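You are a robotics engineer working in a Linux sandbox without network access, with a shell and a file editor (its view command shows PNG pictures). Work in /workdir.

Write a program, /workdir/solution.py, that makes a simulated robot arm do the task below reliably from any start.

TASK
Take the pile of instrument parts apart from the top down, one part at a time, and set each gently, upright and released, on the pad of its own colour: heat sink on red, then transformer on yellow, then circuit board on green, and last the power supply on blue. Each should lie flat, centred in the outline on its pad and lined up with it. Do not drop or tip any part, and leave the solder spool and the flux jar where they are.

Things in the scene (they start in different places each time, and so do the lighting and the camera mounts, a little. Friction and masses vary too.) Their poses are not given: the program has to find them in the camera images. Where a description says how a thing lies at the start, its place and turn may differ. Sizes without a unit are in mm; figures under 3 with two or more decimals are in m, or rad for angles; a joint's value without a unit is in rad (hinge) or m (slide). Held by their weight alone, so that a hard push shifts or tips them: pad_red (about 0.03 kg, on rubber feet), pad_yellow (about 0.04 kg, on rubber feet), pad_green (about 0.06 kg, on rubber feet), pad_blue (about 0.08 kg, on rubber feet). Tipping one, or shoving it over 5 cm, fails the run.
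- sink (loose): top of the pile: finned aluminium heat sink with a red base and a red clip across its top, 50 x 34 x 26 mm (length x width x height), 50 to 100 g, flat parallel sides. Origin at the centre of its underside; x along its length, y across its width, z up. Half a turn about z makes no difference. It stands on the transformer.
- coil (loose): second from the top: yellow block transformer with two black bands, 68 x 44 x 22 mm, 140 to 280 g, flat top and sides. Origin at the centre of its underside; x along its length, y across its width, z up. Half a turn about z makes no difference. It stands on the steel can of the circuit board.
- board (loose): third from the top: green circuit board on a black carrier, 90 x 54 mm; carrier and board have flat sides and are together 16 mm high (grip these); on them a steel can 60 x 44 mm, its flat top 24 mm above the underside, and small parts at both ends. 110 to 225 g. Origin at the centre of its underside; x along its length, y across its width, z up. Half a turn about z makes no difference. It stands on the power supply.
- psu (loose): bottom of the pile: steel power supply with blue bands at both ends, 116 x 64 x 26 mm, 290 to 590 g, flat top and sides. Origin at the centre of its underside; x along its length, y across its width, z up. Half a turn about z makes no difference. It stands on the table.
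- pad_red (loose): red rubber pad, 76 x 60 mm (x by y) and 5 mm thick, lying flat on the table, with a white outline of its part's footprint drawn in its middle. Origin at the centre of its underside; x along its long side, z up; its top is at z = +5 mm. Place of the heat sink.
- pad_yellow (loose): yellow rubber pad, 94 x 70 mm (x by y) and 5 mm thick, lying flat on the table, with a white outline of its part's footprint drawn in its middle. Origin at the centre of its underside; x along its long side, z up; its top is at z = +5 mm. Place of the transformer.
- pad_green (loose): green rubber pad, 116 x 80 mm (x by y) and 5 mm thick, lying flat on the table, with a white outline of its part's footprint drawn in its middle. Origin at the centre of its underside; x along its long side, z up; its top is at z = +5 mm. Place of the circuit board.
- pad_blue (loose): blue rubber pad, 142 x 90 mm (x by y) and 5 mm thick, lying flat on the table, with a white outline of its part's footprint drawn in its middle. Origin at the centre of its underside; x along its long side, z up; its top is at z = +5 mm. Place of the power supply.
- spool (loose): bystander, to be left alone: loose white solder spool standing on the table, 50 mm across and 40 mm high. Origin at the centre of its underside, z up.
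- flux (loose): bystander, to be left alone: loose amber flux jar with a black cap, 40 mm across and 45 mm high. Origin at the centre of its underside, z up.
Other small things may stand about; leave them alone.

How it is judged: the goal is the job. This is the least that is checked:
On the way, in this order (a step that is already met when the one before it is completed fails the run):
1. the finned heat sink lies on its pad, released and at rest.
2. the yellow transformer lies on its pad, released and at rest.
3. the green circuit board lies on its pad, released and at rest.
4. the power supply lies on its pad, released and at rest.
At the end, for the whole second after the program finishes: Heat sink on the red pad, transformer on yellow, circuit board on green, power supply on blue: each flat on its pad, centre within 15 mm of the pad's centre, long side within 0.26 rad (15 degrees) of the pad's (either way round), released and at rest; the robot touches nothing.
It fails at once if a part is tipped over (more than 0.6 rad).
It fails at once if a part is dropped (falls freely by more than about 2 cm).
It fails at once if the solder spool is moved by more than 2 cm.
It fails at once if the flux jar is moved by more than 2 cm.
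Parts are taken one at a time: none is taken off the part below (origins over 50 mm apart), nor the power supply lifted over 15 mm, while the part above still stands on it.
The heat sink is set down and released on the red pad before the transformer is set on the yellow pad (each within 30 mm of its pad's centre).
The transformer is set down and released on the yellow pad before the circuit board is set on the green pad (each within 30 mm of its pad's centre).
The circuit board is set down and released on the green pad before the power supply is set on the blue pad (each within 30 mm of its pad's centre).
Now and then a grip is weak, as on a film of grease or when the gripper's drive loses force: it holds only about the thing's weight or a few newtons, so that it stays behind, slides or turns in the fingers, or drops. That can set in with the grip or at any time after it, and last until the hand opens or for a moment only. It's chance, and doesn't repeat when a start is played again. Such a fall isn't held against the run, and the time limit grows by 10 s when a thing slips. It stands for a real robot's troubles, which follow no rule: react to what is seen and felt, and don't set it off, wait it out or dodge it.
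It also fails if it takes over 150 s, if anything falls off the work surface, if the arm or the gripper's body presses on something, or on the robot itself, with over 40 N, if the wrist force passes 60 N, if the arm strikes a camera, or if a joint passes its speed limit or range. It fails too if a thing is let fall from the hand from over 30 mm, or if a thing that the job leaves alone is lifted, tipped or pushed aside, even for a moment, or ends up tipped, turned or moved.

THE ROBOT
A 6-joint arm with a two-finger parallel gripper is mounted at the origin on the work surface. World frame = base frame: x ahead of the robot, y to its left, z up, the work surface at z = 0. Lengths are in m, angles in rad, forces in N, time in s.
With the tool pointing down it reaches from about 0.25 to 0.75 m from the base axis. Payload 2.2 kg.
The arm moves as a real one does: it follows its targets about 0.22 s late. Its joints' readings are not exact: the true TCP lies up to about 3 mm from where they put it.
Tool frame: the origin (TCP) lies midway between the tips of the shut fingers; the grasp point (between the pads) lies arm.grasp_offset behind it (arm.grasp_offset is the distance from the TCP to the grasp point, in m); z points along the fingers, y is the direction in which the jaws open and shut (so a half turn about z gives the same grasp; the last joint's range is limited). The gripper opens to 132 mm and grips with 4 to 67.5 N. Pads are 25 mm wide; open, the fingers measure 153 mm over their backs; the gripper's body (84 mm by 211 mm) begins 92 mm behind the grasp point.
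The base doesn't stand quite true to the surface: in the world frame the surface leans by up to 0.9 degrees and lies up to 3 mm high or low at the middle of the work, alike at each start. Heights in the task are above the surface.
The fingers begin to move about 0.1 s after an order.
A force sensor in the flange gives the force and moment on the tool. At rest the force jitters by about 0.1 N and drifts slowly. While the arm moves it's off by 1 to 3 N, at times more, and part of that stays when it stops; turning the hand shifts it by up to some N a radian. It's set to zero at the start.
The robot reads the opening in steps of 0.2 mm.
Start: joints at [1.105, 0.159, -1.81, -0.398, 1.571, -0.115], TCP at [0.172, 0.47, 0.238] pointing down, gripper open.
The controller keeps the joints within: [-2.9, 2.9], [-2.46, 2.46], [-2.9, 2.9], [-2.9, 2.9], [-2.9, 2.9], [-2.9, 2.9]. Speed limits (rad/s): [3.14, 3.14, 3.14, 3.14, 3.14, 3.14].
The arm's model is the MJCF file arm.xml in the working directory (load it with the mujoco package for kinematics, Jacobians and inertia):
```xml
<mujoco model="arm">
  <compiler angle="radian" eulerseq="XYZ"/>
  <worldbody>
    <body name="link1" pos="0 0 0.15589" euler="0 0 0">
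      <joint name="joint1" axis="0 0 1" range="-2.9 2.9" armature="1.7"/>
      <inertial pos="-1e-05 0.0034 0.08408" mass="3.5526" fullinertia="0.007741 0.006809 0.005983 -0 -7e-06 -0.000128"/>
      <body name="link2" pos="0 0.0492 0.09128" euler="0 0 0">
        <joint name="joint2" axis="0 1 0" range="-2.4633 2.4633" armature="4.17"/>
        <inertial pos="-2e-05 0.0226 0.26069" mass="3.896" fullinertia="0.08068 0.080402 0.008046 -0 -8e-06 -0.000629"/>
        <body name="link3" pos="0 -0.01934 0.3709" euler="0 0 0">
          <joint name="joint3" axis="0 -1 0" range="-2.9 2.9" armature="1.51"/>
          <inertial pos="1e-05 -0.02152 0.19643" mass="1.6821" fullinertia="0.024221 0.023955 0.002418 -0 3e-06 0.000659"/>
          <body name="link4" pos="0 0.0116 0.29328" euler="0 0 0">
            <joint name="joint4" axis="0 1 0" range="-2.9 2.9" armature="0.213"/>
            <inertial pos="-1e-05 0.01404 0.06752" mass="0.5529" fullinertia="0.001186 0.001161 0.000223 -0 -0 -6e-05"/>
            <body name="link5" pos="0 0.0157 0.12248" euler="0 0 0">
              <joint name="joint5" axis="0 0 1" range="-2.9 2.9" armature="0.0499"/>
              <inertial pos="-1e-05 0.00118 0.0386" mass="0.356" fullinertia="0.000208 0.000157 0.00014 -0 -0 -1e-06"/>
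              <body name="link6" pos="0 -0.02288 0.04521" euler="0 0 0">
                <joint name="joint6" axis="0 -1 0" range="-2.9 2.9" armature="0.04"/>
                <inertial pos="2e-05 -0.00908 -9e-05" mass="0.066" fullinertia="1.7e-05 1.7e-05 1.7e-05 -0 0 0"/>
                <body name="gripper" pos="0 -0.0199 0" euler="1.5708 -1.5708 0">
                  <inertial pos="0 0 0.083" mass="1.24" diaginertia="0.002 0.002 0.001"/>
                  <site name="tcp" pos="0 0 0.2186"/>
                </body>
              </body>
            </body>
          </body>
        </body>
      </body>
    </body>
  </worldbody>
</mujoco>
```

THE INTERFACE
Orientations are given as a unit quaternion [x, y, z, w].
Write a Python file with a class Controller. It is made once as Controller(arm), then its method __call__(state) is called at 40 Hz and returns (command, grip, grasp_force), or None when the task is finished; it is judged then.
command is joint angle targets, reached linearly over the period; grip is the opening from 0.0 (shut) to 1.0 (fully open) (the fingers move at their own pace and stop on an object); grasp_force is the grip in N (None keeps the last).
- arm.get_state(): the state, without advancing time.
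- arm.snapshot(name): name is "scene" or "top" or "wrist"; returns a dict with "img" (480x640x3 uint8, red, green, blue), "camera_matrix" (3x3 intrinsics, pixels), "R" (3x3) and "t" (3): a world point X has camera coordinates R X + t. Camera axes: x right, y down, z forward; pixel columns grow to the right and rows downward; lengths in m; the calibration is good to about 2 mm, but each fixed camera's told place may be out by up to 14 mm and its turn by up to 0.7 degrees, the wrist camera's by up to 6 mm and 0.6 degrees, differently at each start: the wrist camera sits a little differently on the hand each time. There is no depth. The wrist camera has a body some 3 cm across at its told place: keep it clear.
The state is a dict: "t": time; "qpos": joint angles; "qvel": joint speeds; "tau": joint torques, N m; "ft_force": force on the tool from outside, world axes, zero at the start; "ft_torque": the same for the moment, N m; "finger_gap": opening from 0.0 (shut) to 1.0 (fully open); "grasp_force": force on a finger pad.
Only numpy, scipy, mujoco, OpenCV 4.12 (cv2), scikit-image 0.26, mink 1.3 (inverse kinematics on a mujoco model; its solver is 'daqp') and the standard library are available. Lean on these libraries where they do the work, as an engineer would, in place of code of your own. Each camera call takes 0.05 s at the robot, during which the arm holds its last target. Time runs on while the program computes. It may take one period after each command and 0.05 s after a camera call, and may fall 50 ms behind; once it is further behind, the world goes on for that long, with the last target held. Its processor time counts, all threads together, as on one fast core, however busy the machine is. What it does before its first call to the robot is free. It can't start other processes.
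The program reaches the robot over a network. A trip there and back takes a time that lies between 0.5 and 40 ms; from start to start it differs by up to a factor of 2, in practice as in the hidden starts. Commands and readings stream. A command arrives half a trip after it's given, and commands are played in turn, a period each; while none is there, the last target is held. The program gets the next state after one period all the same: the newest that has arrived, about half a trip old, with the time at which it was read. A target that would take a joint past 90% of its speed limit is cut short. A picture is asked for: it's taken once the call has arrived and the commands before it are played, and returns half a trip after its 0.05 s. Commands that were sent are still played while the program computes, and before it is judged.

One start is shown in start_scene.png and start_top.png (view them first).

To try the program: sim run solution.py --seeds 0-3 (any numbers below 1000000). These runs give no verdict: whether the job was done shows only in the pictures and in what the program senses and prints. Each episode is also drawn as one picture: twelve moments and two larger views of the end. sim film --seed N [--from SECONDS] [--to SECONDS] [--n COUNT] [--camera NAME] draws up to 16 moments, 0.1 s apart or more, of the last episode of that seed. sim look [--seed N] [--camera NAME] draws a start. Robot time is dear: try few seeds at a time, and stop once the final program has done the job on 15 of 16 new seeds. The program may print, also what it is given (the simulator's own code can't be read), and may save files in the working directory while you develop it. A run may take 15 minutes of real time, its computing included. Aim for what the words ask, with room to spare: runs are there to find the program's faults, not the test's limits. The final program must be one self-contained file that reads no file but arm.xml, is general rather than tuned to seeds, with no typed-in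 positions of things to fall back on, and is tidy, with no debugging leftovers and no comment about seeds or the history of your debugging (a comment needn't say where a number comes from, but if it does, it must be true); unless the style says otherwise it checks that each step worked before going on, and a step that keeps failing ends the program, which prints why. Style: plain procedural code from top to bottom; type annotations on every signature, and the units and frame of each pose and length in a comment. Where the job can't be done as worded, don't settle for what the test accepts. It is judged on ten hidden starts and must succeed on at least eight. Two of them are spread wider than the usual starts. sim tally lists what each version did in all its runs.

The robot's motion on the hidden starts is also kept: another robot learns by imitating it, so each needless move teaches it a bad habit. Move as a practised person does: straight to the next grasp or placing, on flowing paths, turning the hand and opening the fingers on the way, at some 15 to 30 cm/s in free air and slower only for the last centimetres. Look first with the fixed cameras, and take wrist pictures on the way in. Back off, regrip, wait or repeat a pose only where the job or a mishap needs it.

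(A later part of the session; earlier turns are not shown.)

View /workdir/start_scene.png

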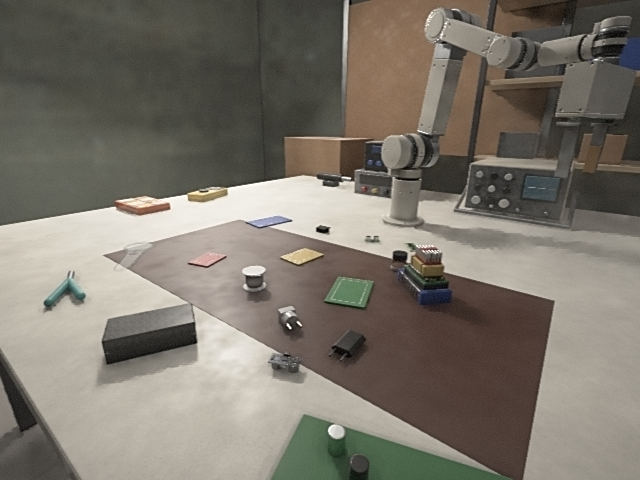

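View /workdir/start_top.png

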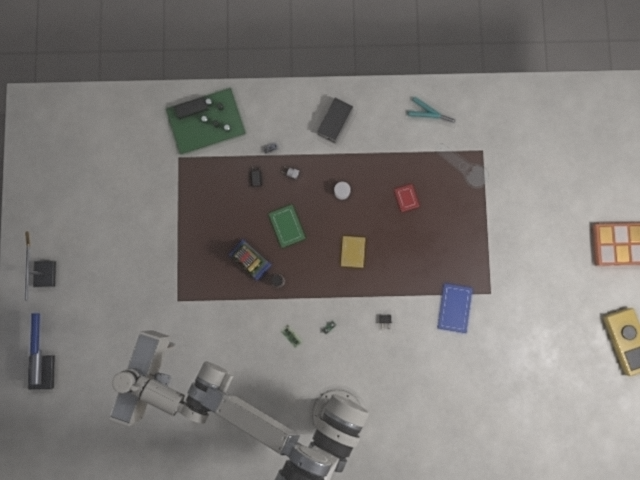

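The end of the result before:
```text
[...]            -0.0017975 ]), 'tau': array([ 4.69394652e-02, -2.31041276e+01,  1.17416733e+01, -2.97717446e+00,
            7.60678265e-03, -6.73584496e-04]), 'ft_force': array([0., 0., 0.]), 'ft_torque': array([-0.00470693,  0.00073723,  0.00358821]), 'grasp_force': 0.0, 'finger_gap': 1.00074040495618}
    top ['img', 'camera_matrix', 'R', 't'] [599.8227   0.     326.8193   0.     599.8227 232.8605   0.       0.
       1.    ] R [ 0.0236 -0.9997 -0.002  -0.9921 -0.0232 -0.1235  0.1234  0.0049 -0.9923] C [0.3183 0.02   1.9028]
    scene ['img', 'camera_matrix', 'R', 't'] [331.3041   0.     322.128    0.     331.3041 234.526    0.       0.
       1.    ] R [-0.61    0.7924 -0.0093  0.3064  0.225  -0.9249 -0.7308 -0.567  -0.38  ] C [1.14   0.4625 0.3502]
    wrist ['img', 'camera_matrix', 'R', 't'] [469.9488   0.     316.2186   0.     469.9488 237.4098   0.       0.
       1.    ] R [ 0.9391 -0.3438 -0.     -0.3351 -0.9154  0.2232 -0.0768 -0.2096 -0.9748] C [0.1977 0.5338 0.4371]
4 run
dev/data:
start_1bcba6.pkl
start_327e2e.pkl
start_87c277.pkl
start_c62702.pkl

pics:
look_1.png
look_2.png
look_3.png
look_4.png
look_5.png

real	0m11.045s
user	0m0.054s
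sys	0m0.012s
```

```bash
cd /workdir; cat > dev/v1.py <<'E'
import pickle,glob,cv2,numpy as np,mujoco
np.set_printoptions(precision=4,suppress=True)
m=mujoco.MjModel.from_xml_path('arm.xml');dd=mujoco.MjData(m)
ims=[]
for f in sorted(glob.glob('dev/data/start_*.pkl')):
    d=pickle.load(open(f,'rb'))
    dd.qpos[:]=d['state']['qpos'];mujoco.mj_kinematics(m,dd)
    R=dd.site_xmat[0].reshape(3,3);p=dd.site_xpos[0]
    w=d['wrist'];C=-w['R'].T@w['t']
    print(p,R,R.T@(C-p),w['R']@R,sep='\n')
    ims.append(cv2.resize(d['top']['img'][130:350,160:520,::-1],None,fx=2.6,fy=2.6,interpolation=cv2.INTER_CUBIC))
cv2.imwrite('/tmp/m.png',np.vstack([np.hstack(ims[:2]),np.hstack(ims[2:])]))
E
python dev/v1.py | head -16
```

View /tmp/m.png

```text
[0.1716 0.4691 0.2376]
[[ 0.3437  0.9391 -0.001 ]
 [ 0.9391 -0.3437 -0.0019]
 [-0.0022 -0.0003 -1.    ]]
[ 0.0693  0.0022 -0.1997]
[[-0.0001  1.     -0.0002]
 [-0.9753 -0.0002 -0.2211]
 [-0.2211  0.0002  0.9753]]
[0.1716 0.4691 0.2376]
[[ 0.3436  0.9391 -0.001 ]
 [ 0.9391 -0.3436 -0.0019]
 [-0.0022 -0.0003 -1.    ]]
[ 0.0693  0.0022 -0.1997]
[[-0.0001  1.     -0.0002]
 [-0.9753 -0.0002 -0.2211]
 [-0.2211  0.0002  0.9753]]
```

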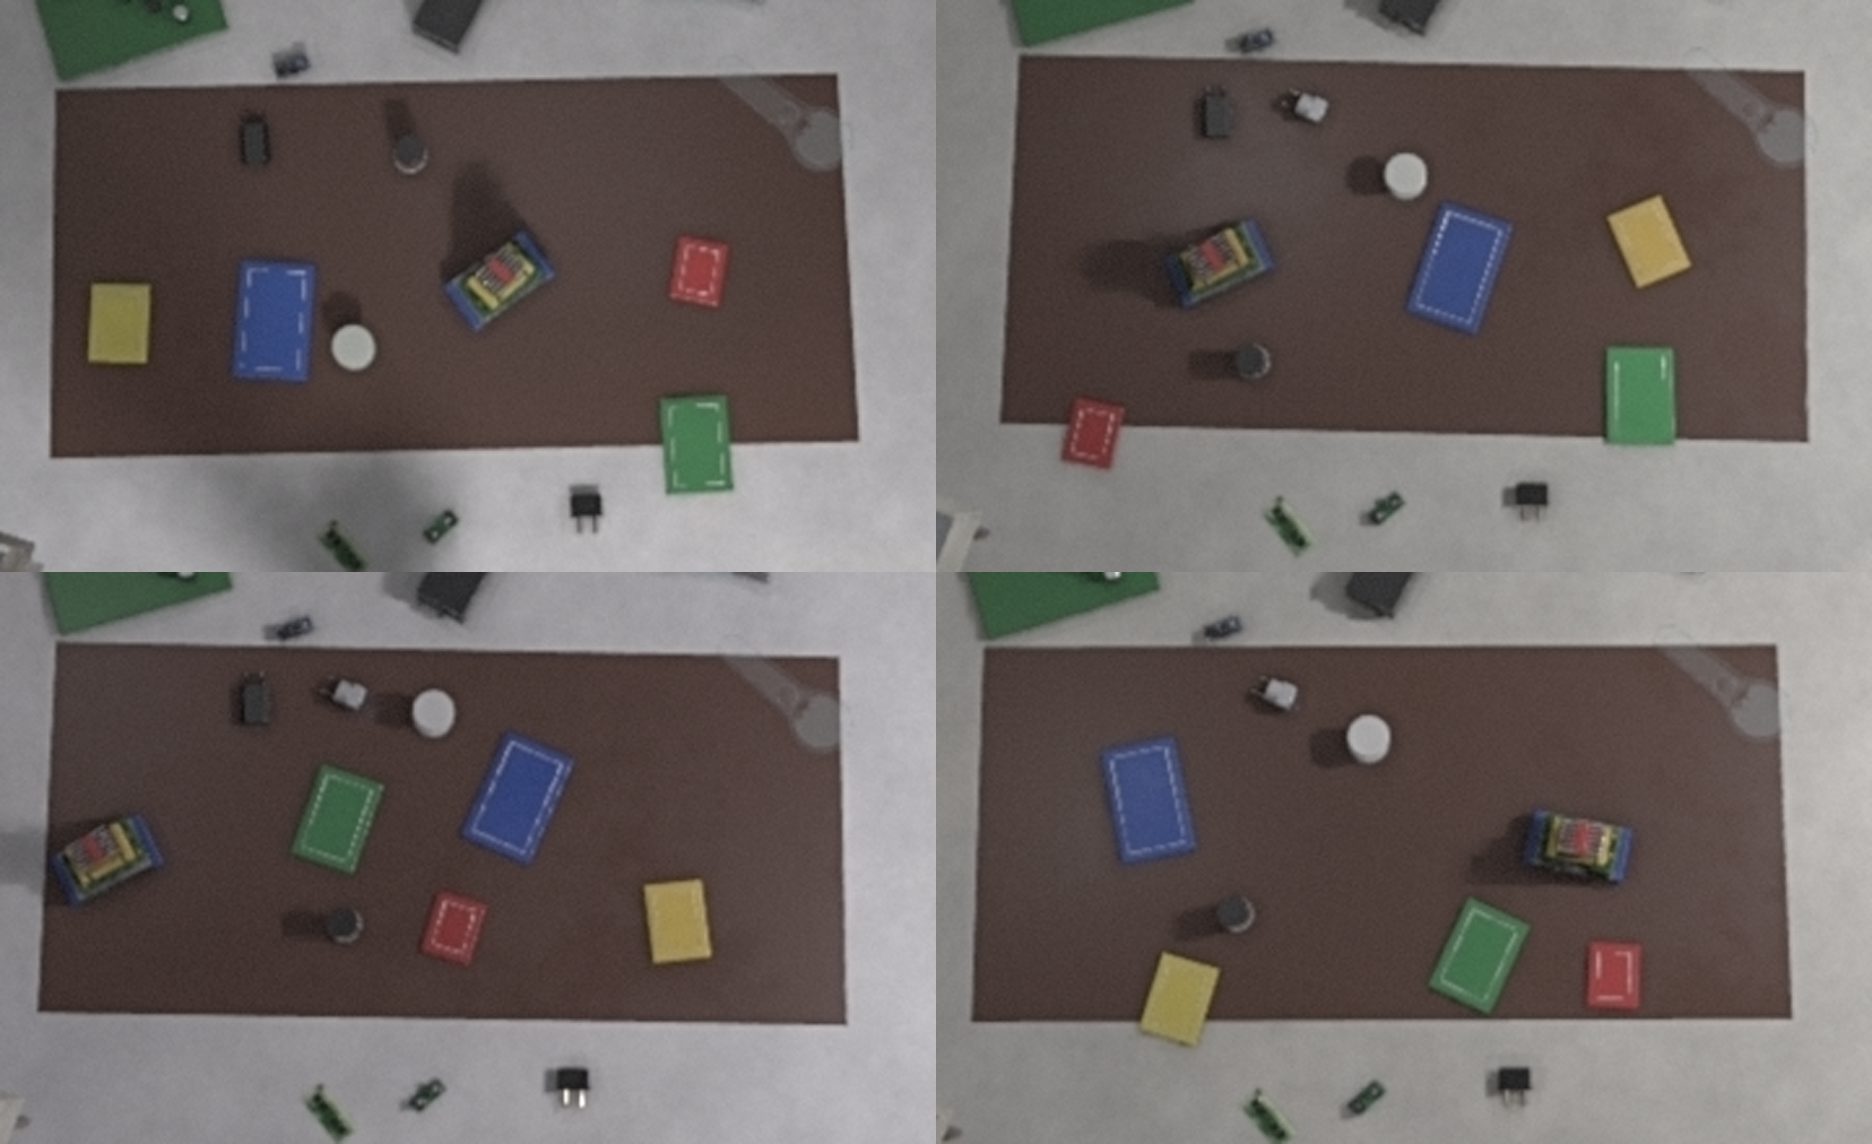

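```bash
cd /workdir; mkdir -p dev/looks; time (for s in $(seq 10 33); do p=$(sim look --seed $s --camera top | awk '{print $2}'); mv $p dev/looks/top_$s.png; done); python -c "
import cv2,numpy as np
a=[cv2.imread(f'dev/looks/top_{i}.png')[120:400,130:550] for i in range(10,34)]
cv2.imwrite('/tmp/m.png',np.vstack([np.hstack(a[i:i+4]) for i in range(0,24,4)]))"
```

View /tmp/m.png

```text

real	1m42.622s
user	0m1.263s
sys	0m0.384s
```

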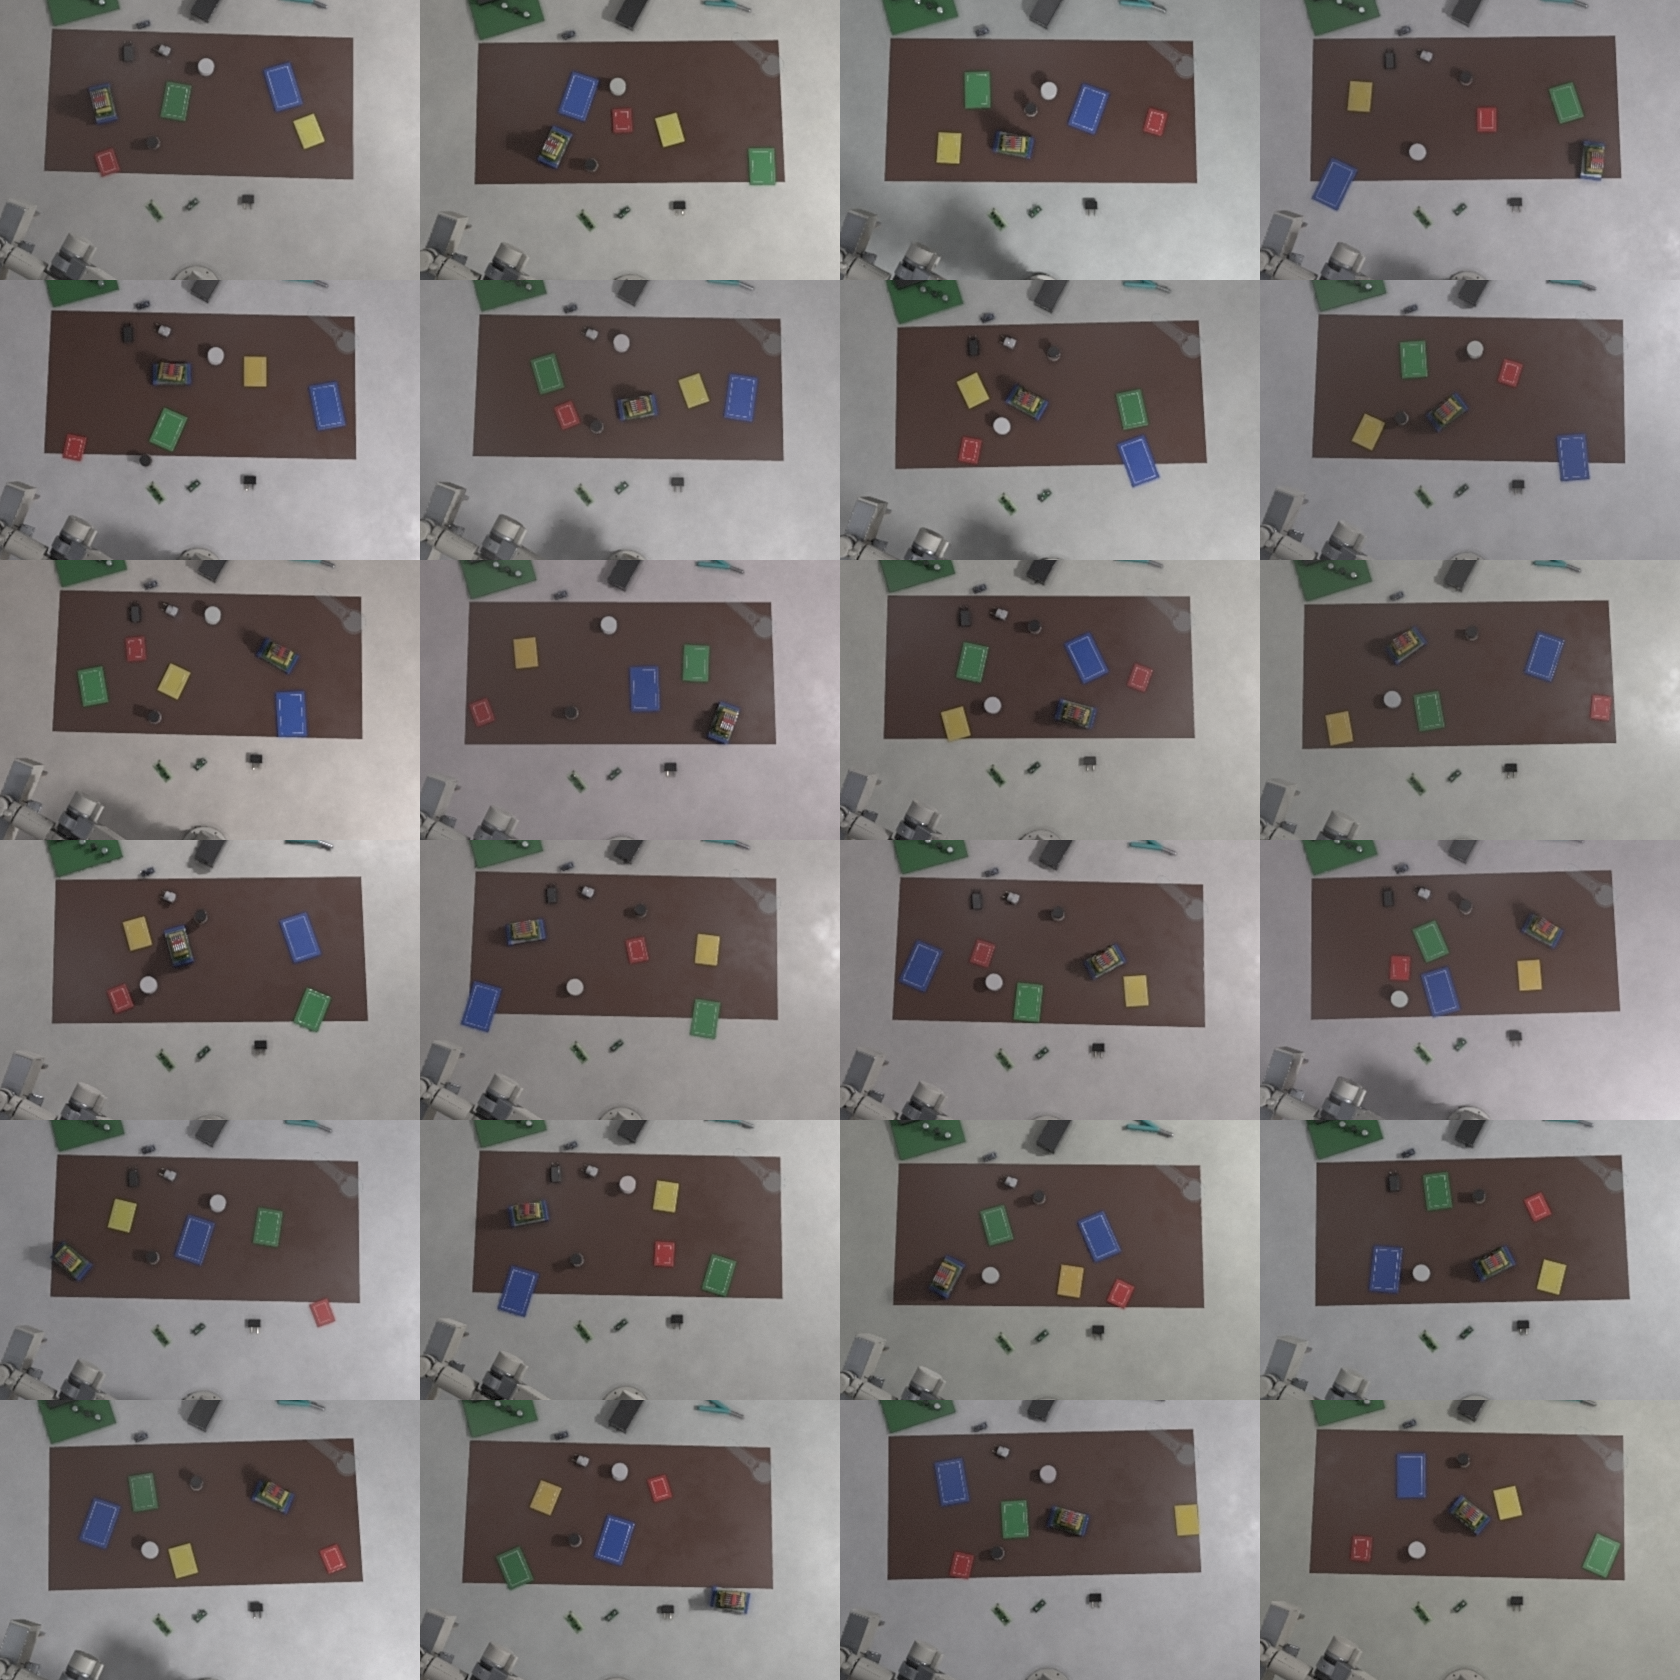

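```bash
cd /workdir; cat > dev/hover.py <<'E'
import numpy as np, pickle, hashlib, cv2, mujoco, mink, time
model=mujoco.MjModel.from_xml_path('arm.xml'); cfg=mink.Configuration(model)
task=mink.FrameTask('tcp','site',1.0,0.3)
def rot(y): return np.array([[np.cos(y),np.sin(y),0],[np.sin(y),-np.cos(y),0],[0,0,-1]])
def ik(p,q):
    cfg.update(q); task.set_target(mink.SE3.from_rotation_and_translation(mink.SO3.from_matrix(rot(p[3])),p[:3]))
    for _ in range(3):
        cfg.integrate_inplace(mink.solve_ik(cfg,[task],1.0,'daqp',1e-8,limits=[]),1.0)
    return cfg.q
def fk(q):
    cfg.update(q); T=cfg.get_transform_frame_to_world('tcp','site'); R=T.rotation().as_matrix()
    return np.r_[T.translation(),np.arctan2(R[1,0],R[0,0])]
def back(c,uv,z):
    C=-c['R'].T@c['t']; d=c['R'].T@np.linalg.solve(c['camera_matrix'],np.r_[uv,1]); return C+d*(z-C[2])/d[2]
def find(c):
    hsv=cv2.cvtColor(c['img'],cv2.COLOR_RGB2HSV); h,s,v=[hsv[...,i].astype(int) for i in range(3)]
    roi=np.zeros(h.shape,bool); roi[160:340,165:510]=1
    M={'r':((h<8)|(h>170))&(s>120),'y':(h>15)&(h<35)&(s>90),'g':(h>50)&(h<85)&(s>80),'b':(h>100)&(h<125)&(s>90)}
    out={}
    for k,m in M.items():
        m&=roi
        n,l,st,ce=cv2.connectedComponentsWithStats(cv2.morphologyEx(m.astype('u1'),cv2.MORPH_CLOSE,np.ones((3,3))))
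        i=1+np.argmax(st[1:,4]); out[k]=back(c,ce[i],0.005); M[k]=m&(l!=i)
    sc=np.prod([cv2.GaussianBlur(M[k].astype('f4'),(0,0),9) for k in 'ryb'],0)
    v0,u0=np.unravel_index(sc.argmax(),sc.shape)
    vv,uu=np.nonzero(M['b']); k=np.hypot(vv-v0,uu-u0)<28
    P=np.array([back(c,(a,b),0.026) for a,b in zip(uu[k],vv[k])])[:,:2]
    w,V=np.linalg.eigh(np.cov(P.T)); out['pile']=back(c,(u0,v0),0.07); out['yaw']=np.arctan2(V[1,1],V[0,1])
    return out
class Controller:
    def __init__(self, arm):
        self.arm=arm; self.s=arm.get_state(); self.log=[]; self.pics=[]; self.q=self.s['qpos'].copy(); self.p=fk(self.q); self.g=1.0; self.gen=self.run()
    def snap(self,n,tag):
        s0=self.arm.get_state(); c=self.arm.snapshot(n); self.pics.append(dict(c,name=n,tag=tag,s0=s0,s1=self.arm.get_state())); return c
    def move(self,p,T,hold=0,snapat=()):
        p0=self.p; p=np.array(p,float); n=int(T*40)
        for i in range(1,n+1+hold):
            u=min(i/n,1); self.p=p0+(p-p0)*u**3*(10-15*u+6*u*u); self.q=ik(self.p,self.q)
            if i in snapat: self.snap('wrist','moving')
            yield self.q,self.g,20
    def run(self):
        top=self.snap('top','start'); self.snap('scene','start'); self.snap('wrist','start'); o=find(top); print(o)
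        x,y=o['pile'][:2]; a=np.arctan2(y,x); yaw=a+(o['yaw']-a+np.pi/2)%np.pi-np.pi/2
        yield from self.move([x,y,0.2,yaw],2.5,20,(50,70,85)); self.snap('wrist','pile200')
        self.g=0.45
        yield from self.move([x,y,0.135,yaw],1.0,20); self.snap('wrist','pile135'); self.snap('top','over')
        y2=yaw-np.sign(yaw-a)*1.57
        self.g=0.0
        yield from self.move([x,y,0.16,y2],1.5,20); self.snap('wrist','pile160turn')
        for k,g in zip('rygb',(0.3,0.6,0.8,1.0)):
            self.g=g
            yield from self.move([*o[k][:2],0.135,0.0],2.0,20,(60,)); self.snap('wrist','pad'+k)
        tag=hashlib.md5(np.round(top['t'],5).tobytes()).hexdigest()[:6]
        pickle.dump(dict(pics=self.pics,log=self.log),open(f'/workdir/dev/data/hover_{tag}.pkl','wb'))
    def __call__(self,state):
        self.s=state; r=next(self.gen,None); self.log.append((state,self.p.copy(),self.q.copy(),self.g)); return r
E
time sim run dev/hover.py --seeds 1-2; cat > dev/sheet.py <<'E'
import pickle,sys,cv2,numpy as np
d=pickle.load(open(sys.argv[1],'rb'))
ims=[]
for p in d['pics']:
    if p['name']=='wrist':
        im=p['img'][...,::-1].copy(); cv2.putText(im,str(p['tag']),(5,470),0,0.6,(0,255,255),1); ims.append(im)
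a=int(sys.argv[2]) if len(sys.argv)>2 else 0
ims=ims[a:a+12]
while len(ims)%3: ims.append(ims[0]*0)
cv2.imwrite('/tmp/m.png',np.vstack([np.hstack(ims[i:i+3]) for i in range(0,len(ims),3)]))
E
python dev/sheet.py dev/data/hover_1bcba6.pkl
```

View /tmp/m.png

```text
seed 1: ran (19.14 s, 0.1 s of it while the program computed)
  peaks (forces smoothed over 0.04 s; joint_speed as a share of its limit): {'wrist_N': 2.39, 'joint_speed': 0.59}
  printed:
    {'r': array([ 0.54927689, -0.28129529,  0.005     ]), 'y': array([0.50264808, 0.42887628, 0.005     ]), 'g': array([ 0.34031978, -0.26604343,  0.005     ]), 'b': array([0.50180511, 0.24050551, 0.005     ]), 'pile': array([ 0.55391159, -0.13292146,  0.07      ]), 'yaw': np.float64(-2.541651728654571)}
seed 2: stopped at 0.20 s: the program stopped with an error, or used up its computing time (0.2 s)
  peaks (forces smoothed over 0.04 s; joint_speed as a share of its limit): {'wrist_N': 0.03, 'joint_speed': 0.0}
  printed:
    Traceback (most recent call last):
      File "/workdir/dev/hover.py", line 56, in __call__
        self.s=state; r=next(self.gen,None); self.log.append((state,self.p.copy(),self.q.copy(),self.g)); return r
                        ~~~~^^^^^^^^^^^^^^^
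      File "/workdir/dev/hover.py", line 42, in run
        top=self.snap('top','start'); self.snap('scene','start'); self.snap('wrist','start'); o=find(top); print(o)
                                                                                                ~~~~^^^^^
      File "/workdir/dev/hover.py", line 27, in find
        P=np.array([back(c,(a,b),0.026) for a,b in zip(uu[k],vv[k])])[:,:2]
          ~~~~~~~~~~~~~~~~~~~~~~~~~~~~~~~~~~~~~~~~~~~~~~~~~~~~~~~~~~~^^^^^^
    IndexError: too many indices for array: array is 1-dimensional, but 2 were indexed
seed 1 drawn, picture: /workdir/pics/film_6_1.png
2 run

real	0m35.936s
user	0m0.061s
sys	0m0.011s
```

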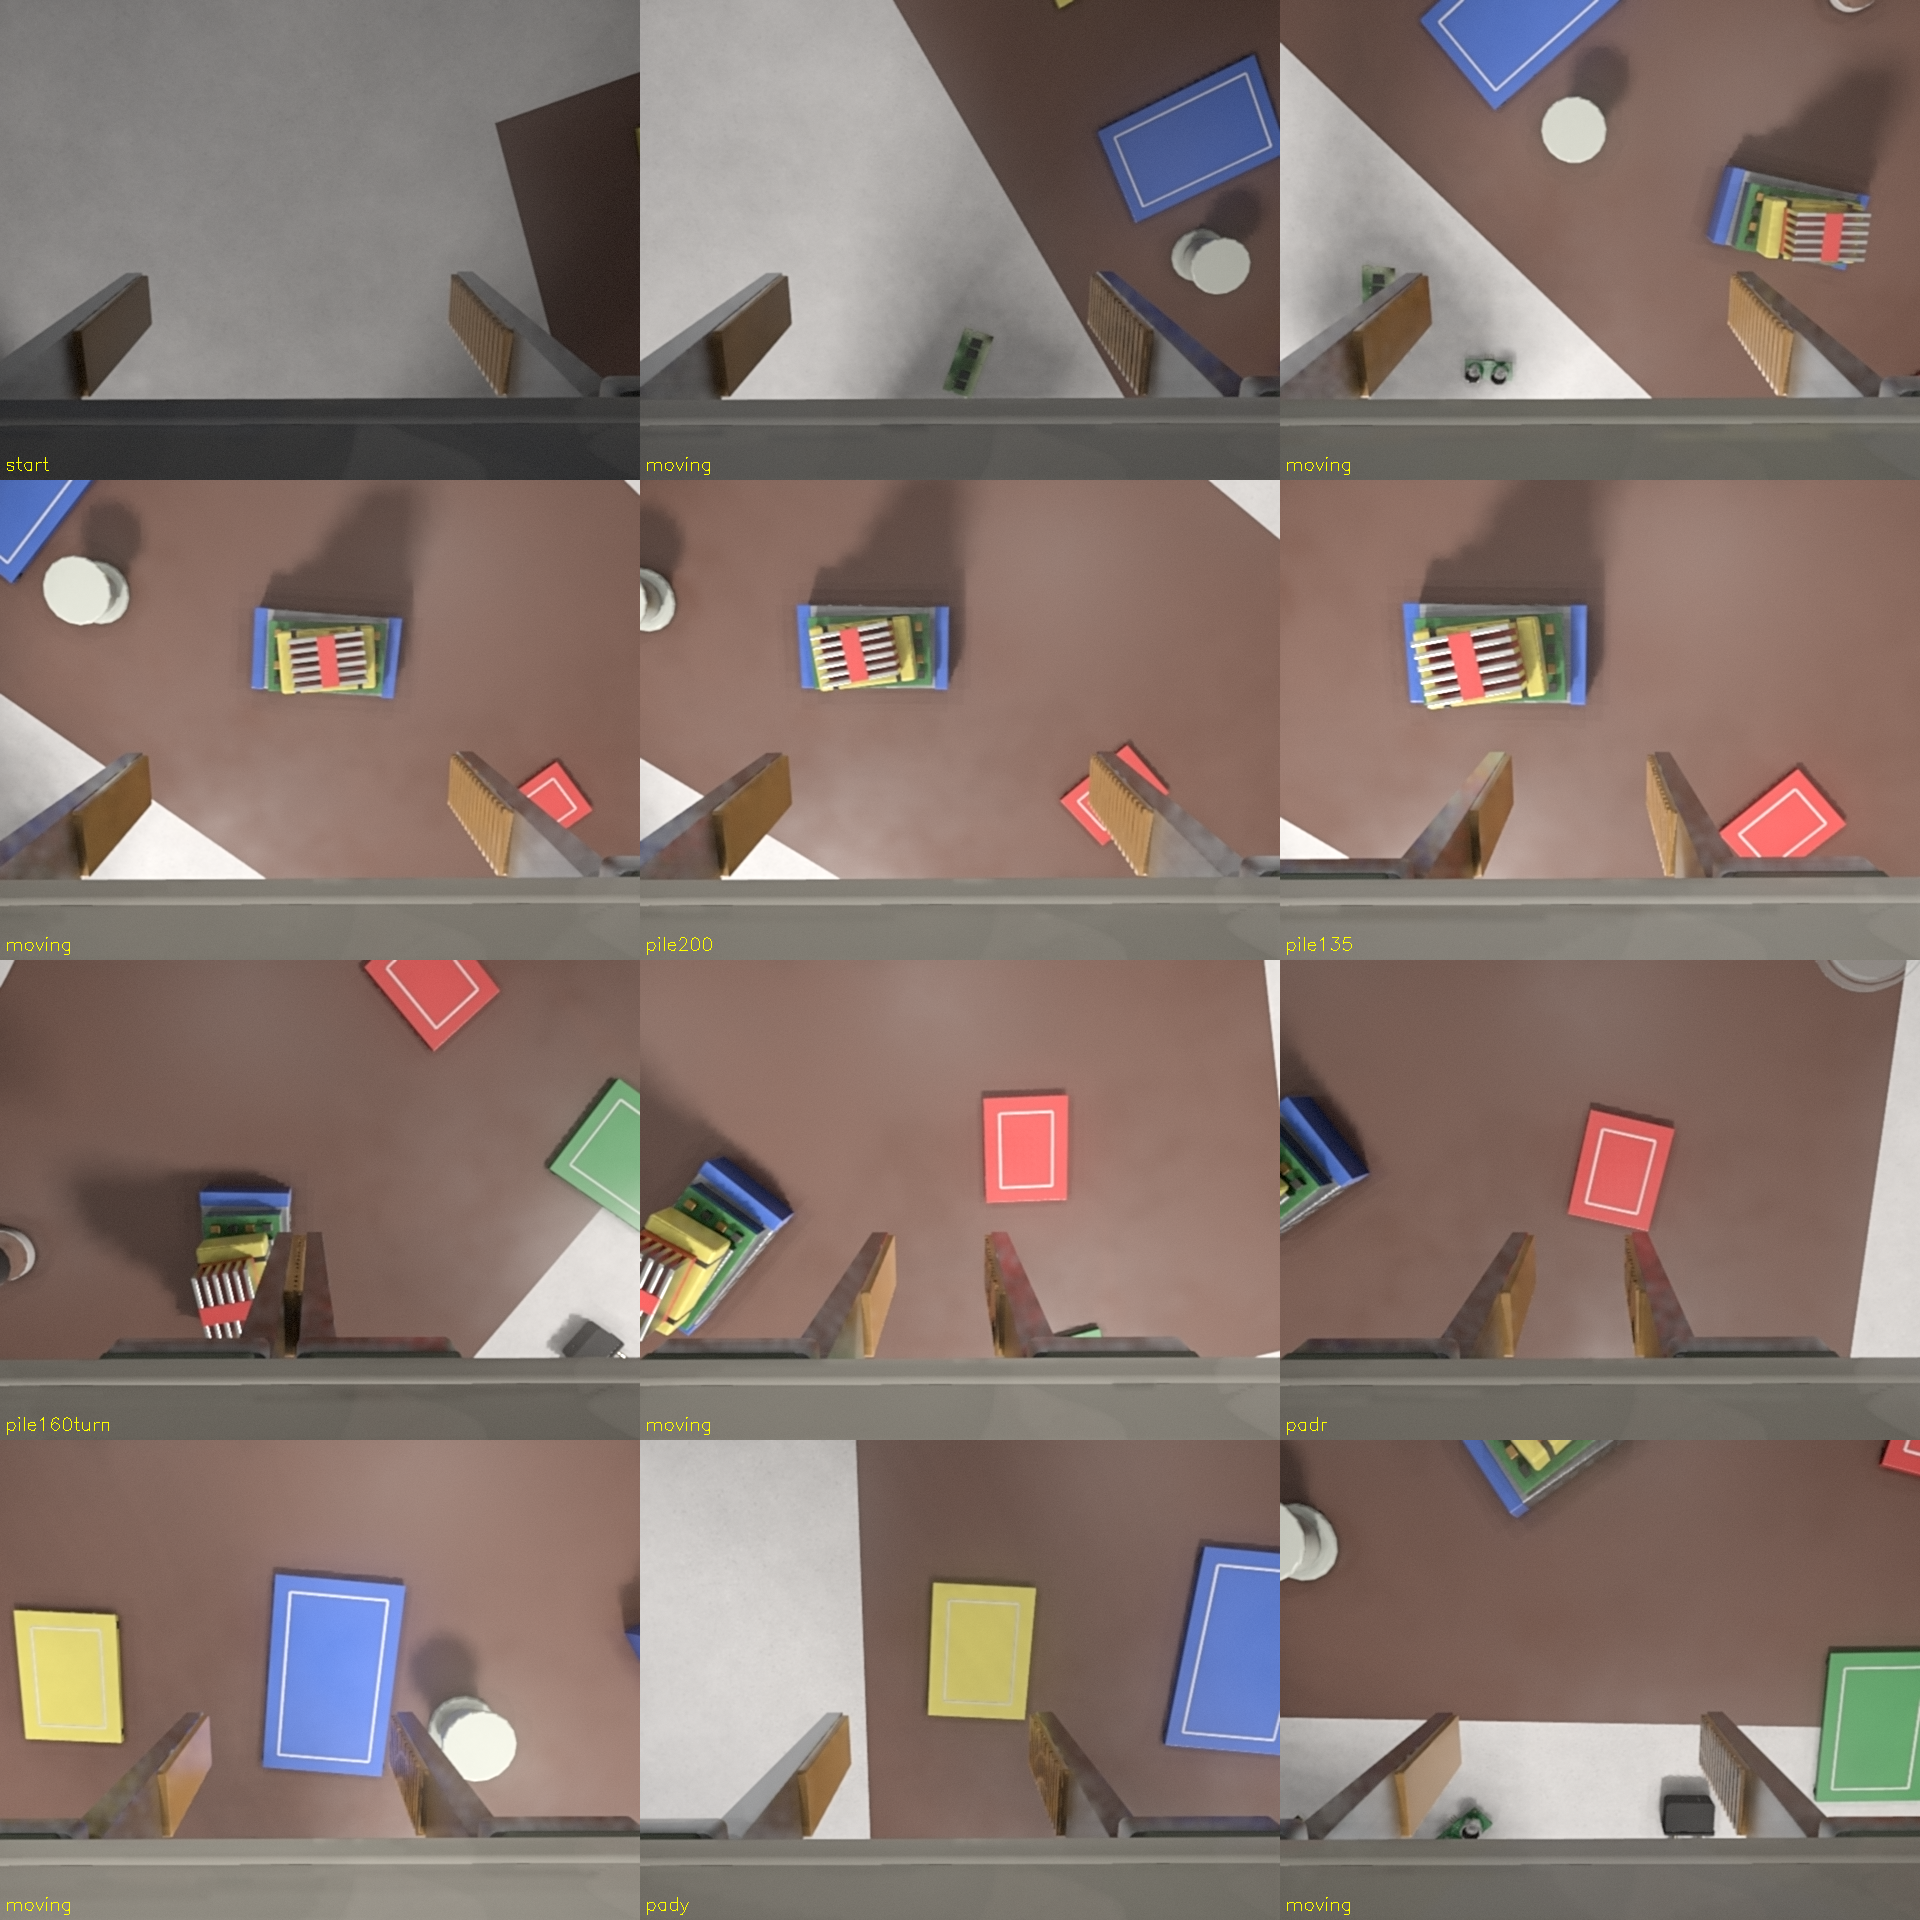

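```bash
cd /workdir; cat > dev/v2.py <<'E'
import pickle,cv2,numpy as np
d=pickle.load(open('dev/data/hover_1bcba6.pkl','rb'))
W=[p for p in d['pics'] if p['name']=='wrist']
def cr(i,x,y,w=230,h=170): return cv2.resize(W[i]['img'][y:y+h,x:x+w,::-1],None,fx=4,fy=4,interpolation=cv2.INTER_CUBIC)
cv2.imwrite('/tmp/m.png',np.vstack([np.hstack([cr(5,100,90),cr(3,210,90)]),np.hstack([cr(6,140,215),cr(7,0,190)]),np.hstack([cr(0,0,250),cr(0,410,250)])]))
for p in d['pics']: print(p['name'],p['tag'],p['s0']['t'],p['s1']['t'])
L=d['log']; t=np.array([l[0]['t'] for l in L]); q=np.array([l[0]['qpos'] for l in L]); qc=np.array([l[2] for l in L])
np.set_printoptions(precision=4,suppress=True,linewidth=200)
for i in list(range(0,12))+list(range(44,130,2)): print(i,t[i].round(3),qc[i,:2],q[i,:2],L[i][0]['qvel'][0].round(3),L[i][0]['ft_force'])
for i in range(115,160,2): print(t[i].round(3),L[i][3],L[i][0]['finger_gap'])
print(qc[-1]-q[-1])
import matplotlib
E
python dev/v2.py
```

View /tmp/m.png

```text
top start 0.0 0.0583
scene start 0.0583 0.1333
wrist start 0.1333 0.2
wrist moving 1.525 1.5917
wrist moving 2.0917 2.1583
wrist moving 2.5333 2.6083
wrist pile200 3.5083 3.575
wrist pile135 5.075 5.1417
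top over 5.1417 5.2167
wrist pile160turn 7.2167 7.2833
wrist moving 8.7583 8.825
wrist padr 9.85 9.925
wrist moving 11.4 11.4667
wrist pady 12.4917 12.5583
wrist moving 14.0333 14.1
wrist padg 15.125 15.2
wrist moving 16.675 16.7417
wrist padb 17.7667 17.8333
0 0.0 [1.1054 0.1584] [1.1054 0.1595] -0.001 [0. 0. 0.]
1 0.325 [1.1053 0.1583] [1.1054 0.1595] -0.002 [-0.0487  0.0905 -0.0359]
2 0.35 [1.1051 0.1581] [1.1054 0.1595] -0.004 [-0.1021  0.1966  0.3096]
3 0.375 [1.1047 0.1578] [1.1054 0.1595] 0.001 [-0.2026 -0.079  -0.156 ]
4 0.4 [1.104  0.1572] [1.1054 0.1595] 0.002 [ 0.2664 -0.0067 -0.0849]
5 0.425 [1.103  0.1563] [1.1054 0.1595] -0.002 [-0.0862  0.1    -0.2621]
6 0.45 [1.1016 0.1551] [1.1054 0.1595] 0.0 [-0.0365 -0.0496  0.3764]
7 0.475 [1.0998 0.1535] [1.1054 0.1595] -0.004 [-0.0426 -0.0959 -0.1369]
8 0.5 [1.0975 0.1516] [1.1054 0.1595] 0.0 [ 0.1992 -0.1416  0.2947]
9 0.525 [1.0948 0.1492] [1.1054 0.1594] -0.001 [ 0.2276  0.1486 -0.4466]
10 0.55 [1.0915 0.1464] [1.1054 0.159 ] 0.002 [0.1122 0.4429 0.5121]
11 0.575 [1.0875 0.1431] [1.1054 0.1584] 0.004 [0.5055 0.1894 0.7973]
44 1.4 [ 0.4561 -0.0996] [ 0.7508 -0.0416] -1.027 [ 0.2123  1.0687 -0.7356]
46 1.45 [ 0.3895 -0.0977] [ 0.6976 -0.0572] -1.102 [ 1.2483  1.8611 -0.9696]
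48 1.5 [ 0.3232 -0.0906] [ 0.641  -0.0703] -1.163 [-1.4387 -0.1669 -0.5453]
50 1.617 [ 0.2582 -0.0784] [ 0.5005 -0.0877] -1.158 [-1.9072  1.0874 -2.122 ]
52 1.667 [ 0.1954 -0.0615] [ 0.4477 -0.09  ] -0.975 [-2.9723  0.6492 -0.1946]
54 1.717 [ 0.1356 -0.0403] [ 0.4004 -0.0902] -0.942 [-2.6107 -0.8327 -1.4743]
56 1.767 [ 0.0793 -0.0156] [ 0.3524 -0.09  ] -0.986 [-3.9079  0.9339  0.5336]
58 1.817 [0.027 0.012] [ 0.3017 -0.0859] -1.041 [-1.2664  1.8384  2.4479]
60 1.867 [-0.0212  0.0416] [ 0.2488 -0.0758] -1.075 [-3.1754  0.3299  4.4605]
62 1.917 [-0.0651  0.0724] [ 0.1949 -0.0603] -1.076 [-2.1325 -0.0727  1.1544]
64 1.967 [-0.1048  0.1038] [ 0.1414 -0.0408] -1.059 [-2.535   1.6624  0.666 ]
66 2.017 [-0.1405  0.135 ] [ 0.0895 -0.018 ] -1.014 [-2.7311 -0.7119 -0.7673]
68 2.067 [-0.1723  0.1656] [0.0401 0.0073] -0.963 [-2.6454 -0.0618  0.0399]
70 2.183 [-0.2004  0.195 ] [-0.0625  0.0724] -0.763 [ 0.1458 -0.5329 -0.6875]
72 2.233 [-0.2252  0.2229] [-0.0966  0.0975] -0.608 [ 1.2364 -1.3459 -0.9718]
74 2.283 [-0.2467  0.2489] [-0.1247  0.1193] -0.53 [-0.9513 -0.5158  1.3343]
76 2.333 [-0.2654  0.2727] [-0.1504  0.1408] -0.5 [-2.9835 -1.0168  0.5084]
78 2.383 [-0.2813  0.2941] [-0.1748  0.1636] -0.477 [-2.6459 -0.2569  0.7094]
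80 2.433 [-0.2946  0.313 ] [-0.198   0.1872] -0.449 [-3.8108 -2.861   0.2389]
82 2.483 [-0.3057  0.3293] [-0.2198  0.2109] -0.419 [-1.8273 -0.8852 -0.6768]
84 2.533 [-0.3147  0.3429] [-0.2397  0.234 ] -0.378 [-3.5334  0.2813  0.503 ]
86 2.658 [-0.3218  0.3539] [-0.2798  0.2841] -0.245 [-2.3054 -2.0353  1.6239]
88 2.708 [-0.3272  0.3625] [-0.2906  0.2982] -0.193 [-2.7813 -2.9303  0.655 ]
90 2.758 [-0.3311  0.3687] [-0.2994  0.31  ] -0.162 [-4.1128 -1.6541  1.7272]
92 2.808 [-0.3336  0.3729] [-0.3071  0.321 ] -0.143 [-3.7449 -1.386   1.2361]
94 2.858 [-0.3351  0.3754] [-0.3138  0.3319] -0.124 [-2.852  -0.7844 -0.8667]
96 2.908 [-0.3358  0.3766] [-0.3195  0.3424] -0.106 [-3.6649 -1.7176 -0.0857]
98 2.958 [-0.336   0.3769] [-0.3242  0.3515] -0.085 [-4.5647 -1.7477  0.3345]
100 3.008 [-0.336   0.3769] [-0.3278  0.3589] -0.066 [-4.0559 -1.0951 -0.0133]
102 3.058 [-0.336   0.3769] [-0.3305  0.3645] -0.043 [-3.3245 -1.7672 -0.2522]
104 3.108 [-0.336   0.3769] [-0.3324  0.3685] -0.03 [-3.2944 -1.479  -0.4746]
106 3.158 [-0.336   0.3769] [-0.3336  0.3712] -0.017 [-3.0142 -1.3827 -0.2319]
108 3.208 [-0.336   0.3769] [-0.3344  0.373 ] -0.015 [-2.8004 -1.1827 -0.9054]
110 3.258 [-0.336   0.3769] [-0.3348  0.3742] -0.006 [-3.0478 -0.8889 -0.0795]
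112 3.308 [-0.336   0.3769] [-0.3351  0.375 ] -0.003 [-3.6632 -0.6126 -0.2627]
114 3.358 [-0.336   0.3769] [-0.3353  0.3755] -0.003 [-4.145  -0.7032 -0.1374]
116 3.408 [-0.336   0.3769] [-0.3355  0.3759] -0.004 [-3.4618 -1.0843  0.3022]
118 3.458 [-0.336   0.3769] [-0.3356  0.3761] -0.0 [-3.7579 -1.2087  0.3486]
120 3.508 [-0.336   0.3769] [-0.3357  0.3763] -0.003 [-3.9749 -0.6261 -0.0625]
122 3.625 [-0.336   0.3772] [-0.3358  0.3766] -0.001 [-3.4444 -0.8247 -0.0544]
124 3.675 [-0.336   0.3782] [-0.3359  0.3767] -0.001 [-3.5613 -0.996   0.1117]
126 3.725 [-0.336   0.3801] [-0.3359  0.3768] -0.003 [-3.3274 -0.6587 -0.1056]
128 3.775 [-0.336   0.3832] [-0.3359  0.3769] -0.001 [-3.4845 -0.6602  0.1115]
3.383 1.0 1.00074040495618
3.433 1.0 1.00074040495618
3.483 1.0 1.00074040495618
3.6 0.45 1.00074040495618
3.65 0.45 1.00074040495618
3.7 0.45 0.997627682079178
3.75 0.45 0.9415986702931398
3.8 0.45 0.8513297068600785
3.85 0.45 0.7517225747960109
3.9 0.45 0.6458899969779389
3.95 0.45 0.540057419159867
4.0 0.45 0.4809156844968268
4.05 0.45 0.460682985796313
4.1 0.45 0.4544575400423088
4.15 0.45 0.45134481716530667
4.2 0.45 0.44978845572680565
4.25 0.45 0.44978845572680565
4.3 0.45 0.44978845572680565
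4.35 0.45 0.44978845572680565
4.4 0.45 0.44978845572680565
4.45 0.45 0.44978845572680565
4.5 0.45 0.44978845572680565
4.55 0.45 0.44978845572680565
[ 0.0007  0.0008  0.0012  0.0004 -0.      0.0004]
Traceback (most recent call last):
  File "/workdir/dev/v2.py", line 12, in <module>
    import matplotlib
ModuleNotFoundError: No module named 'matplotlib'
```

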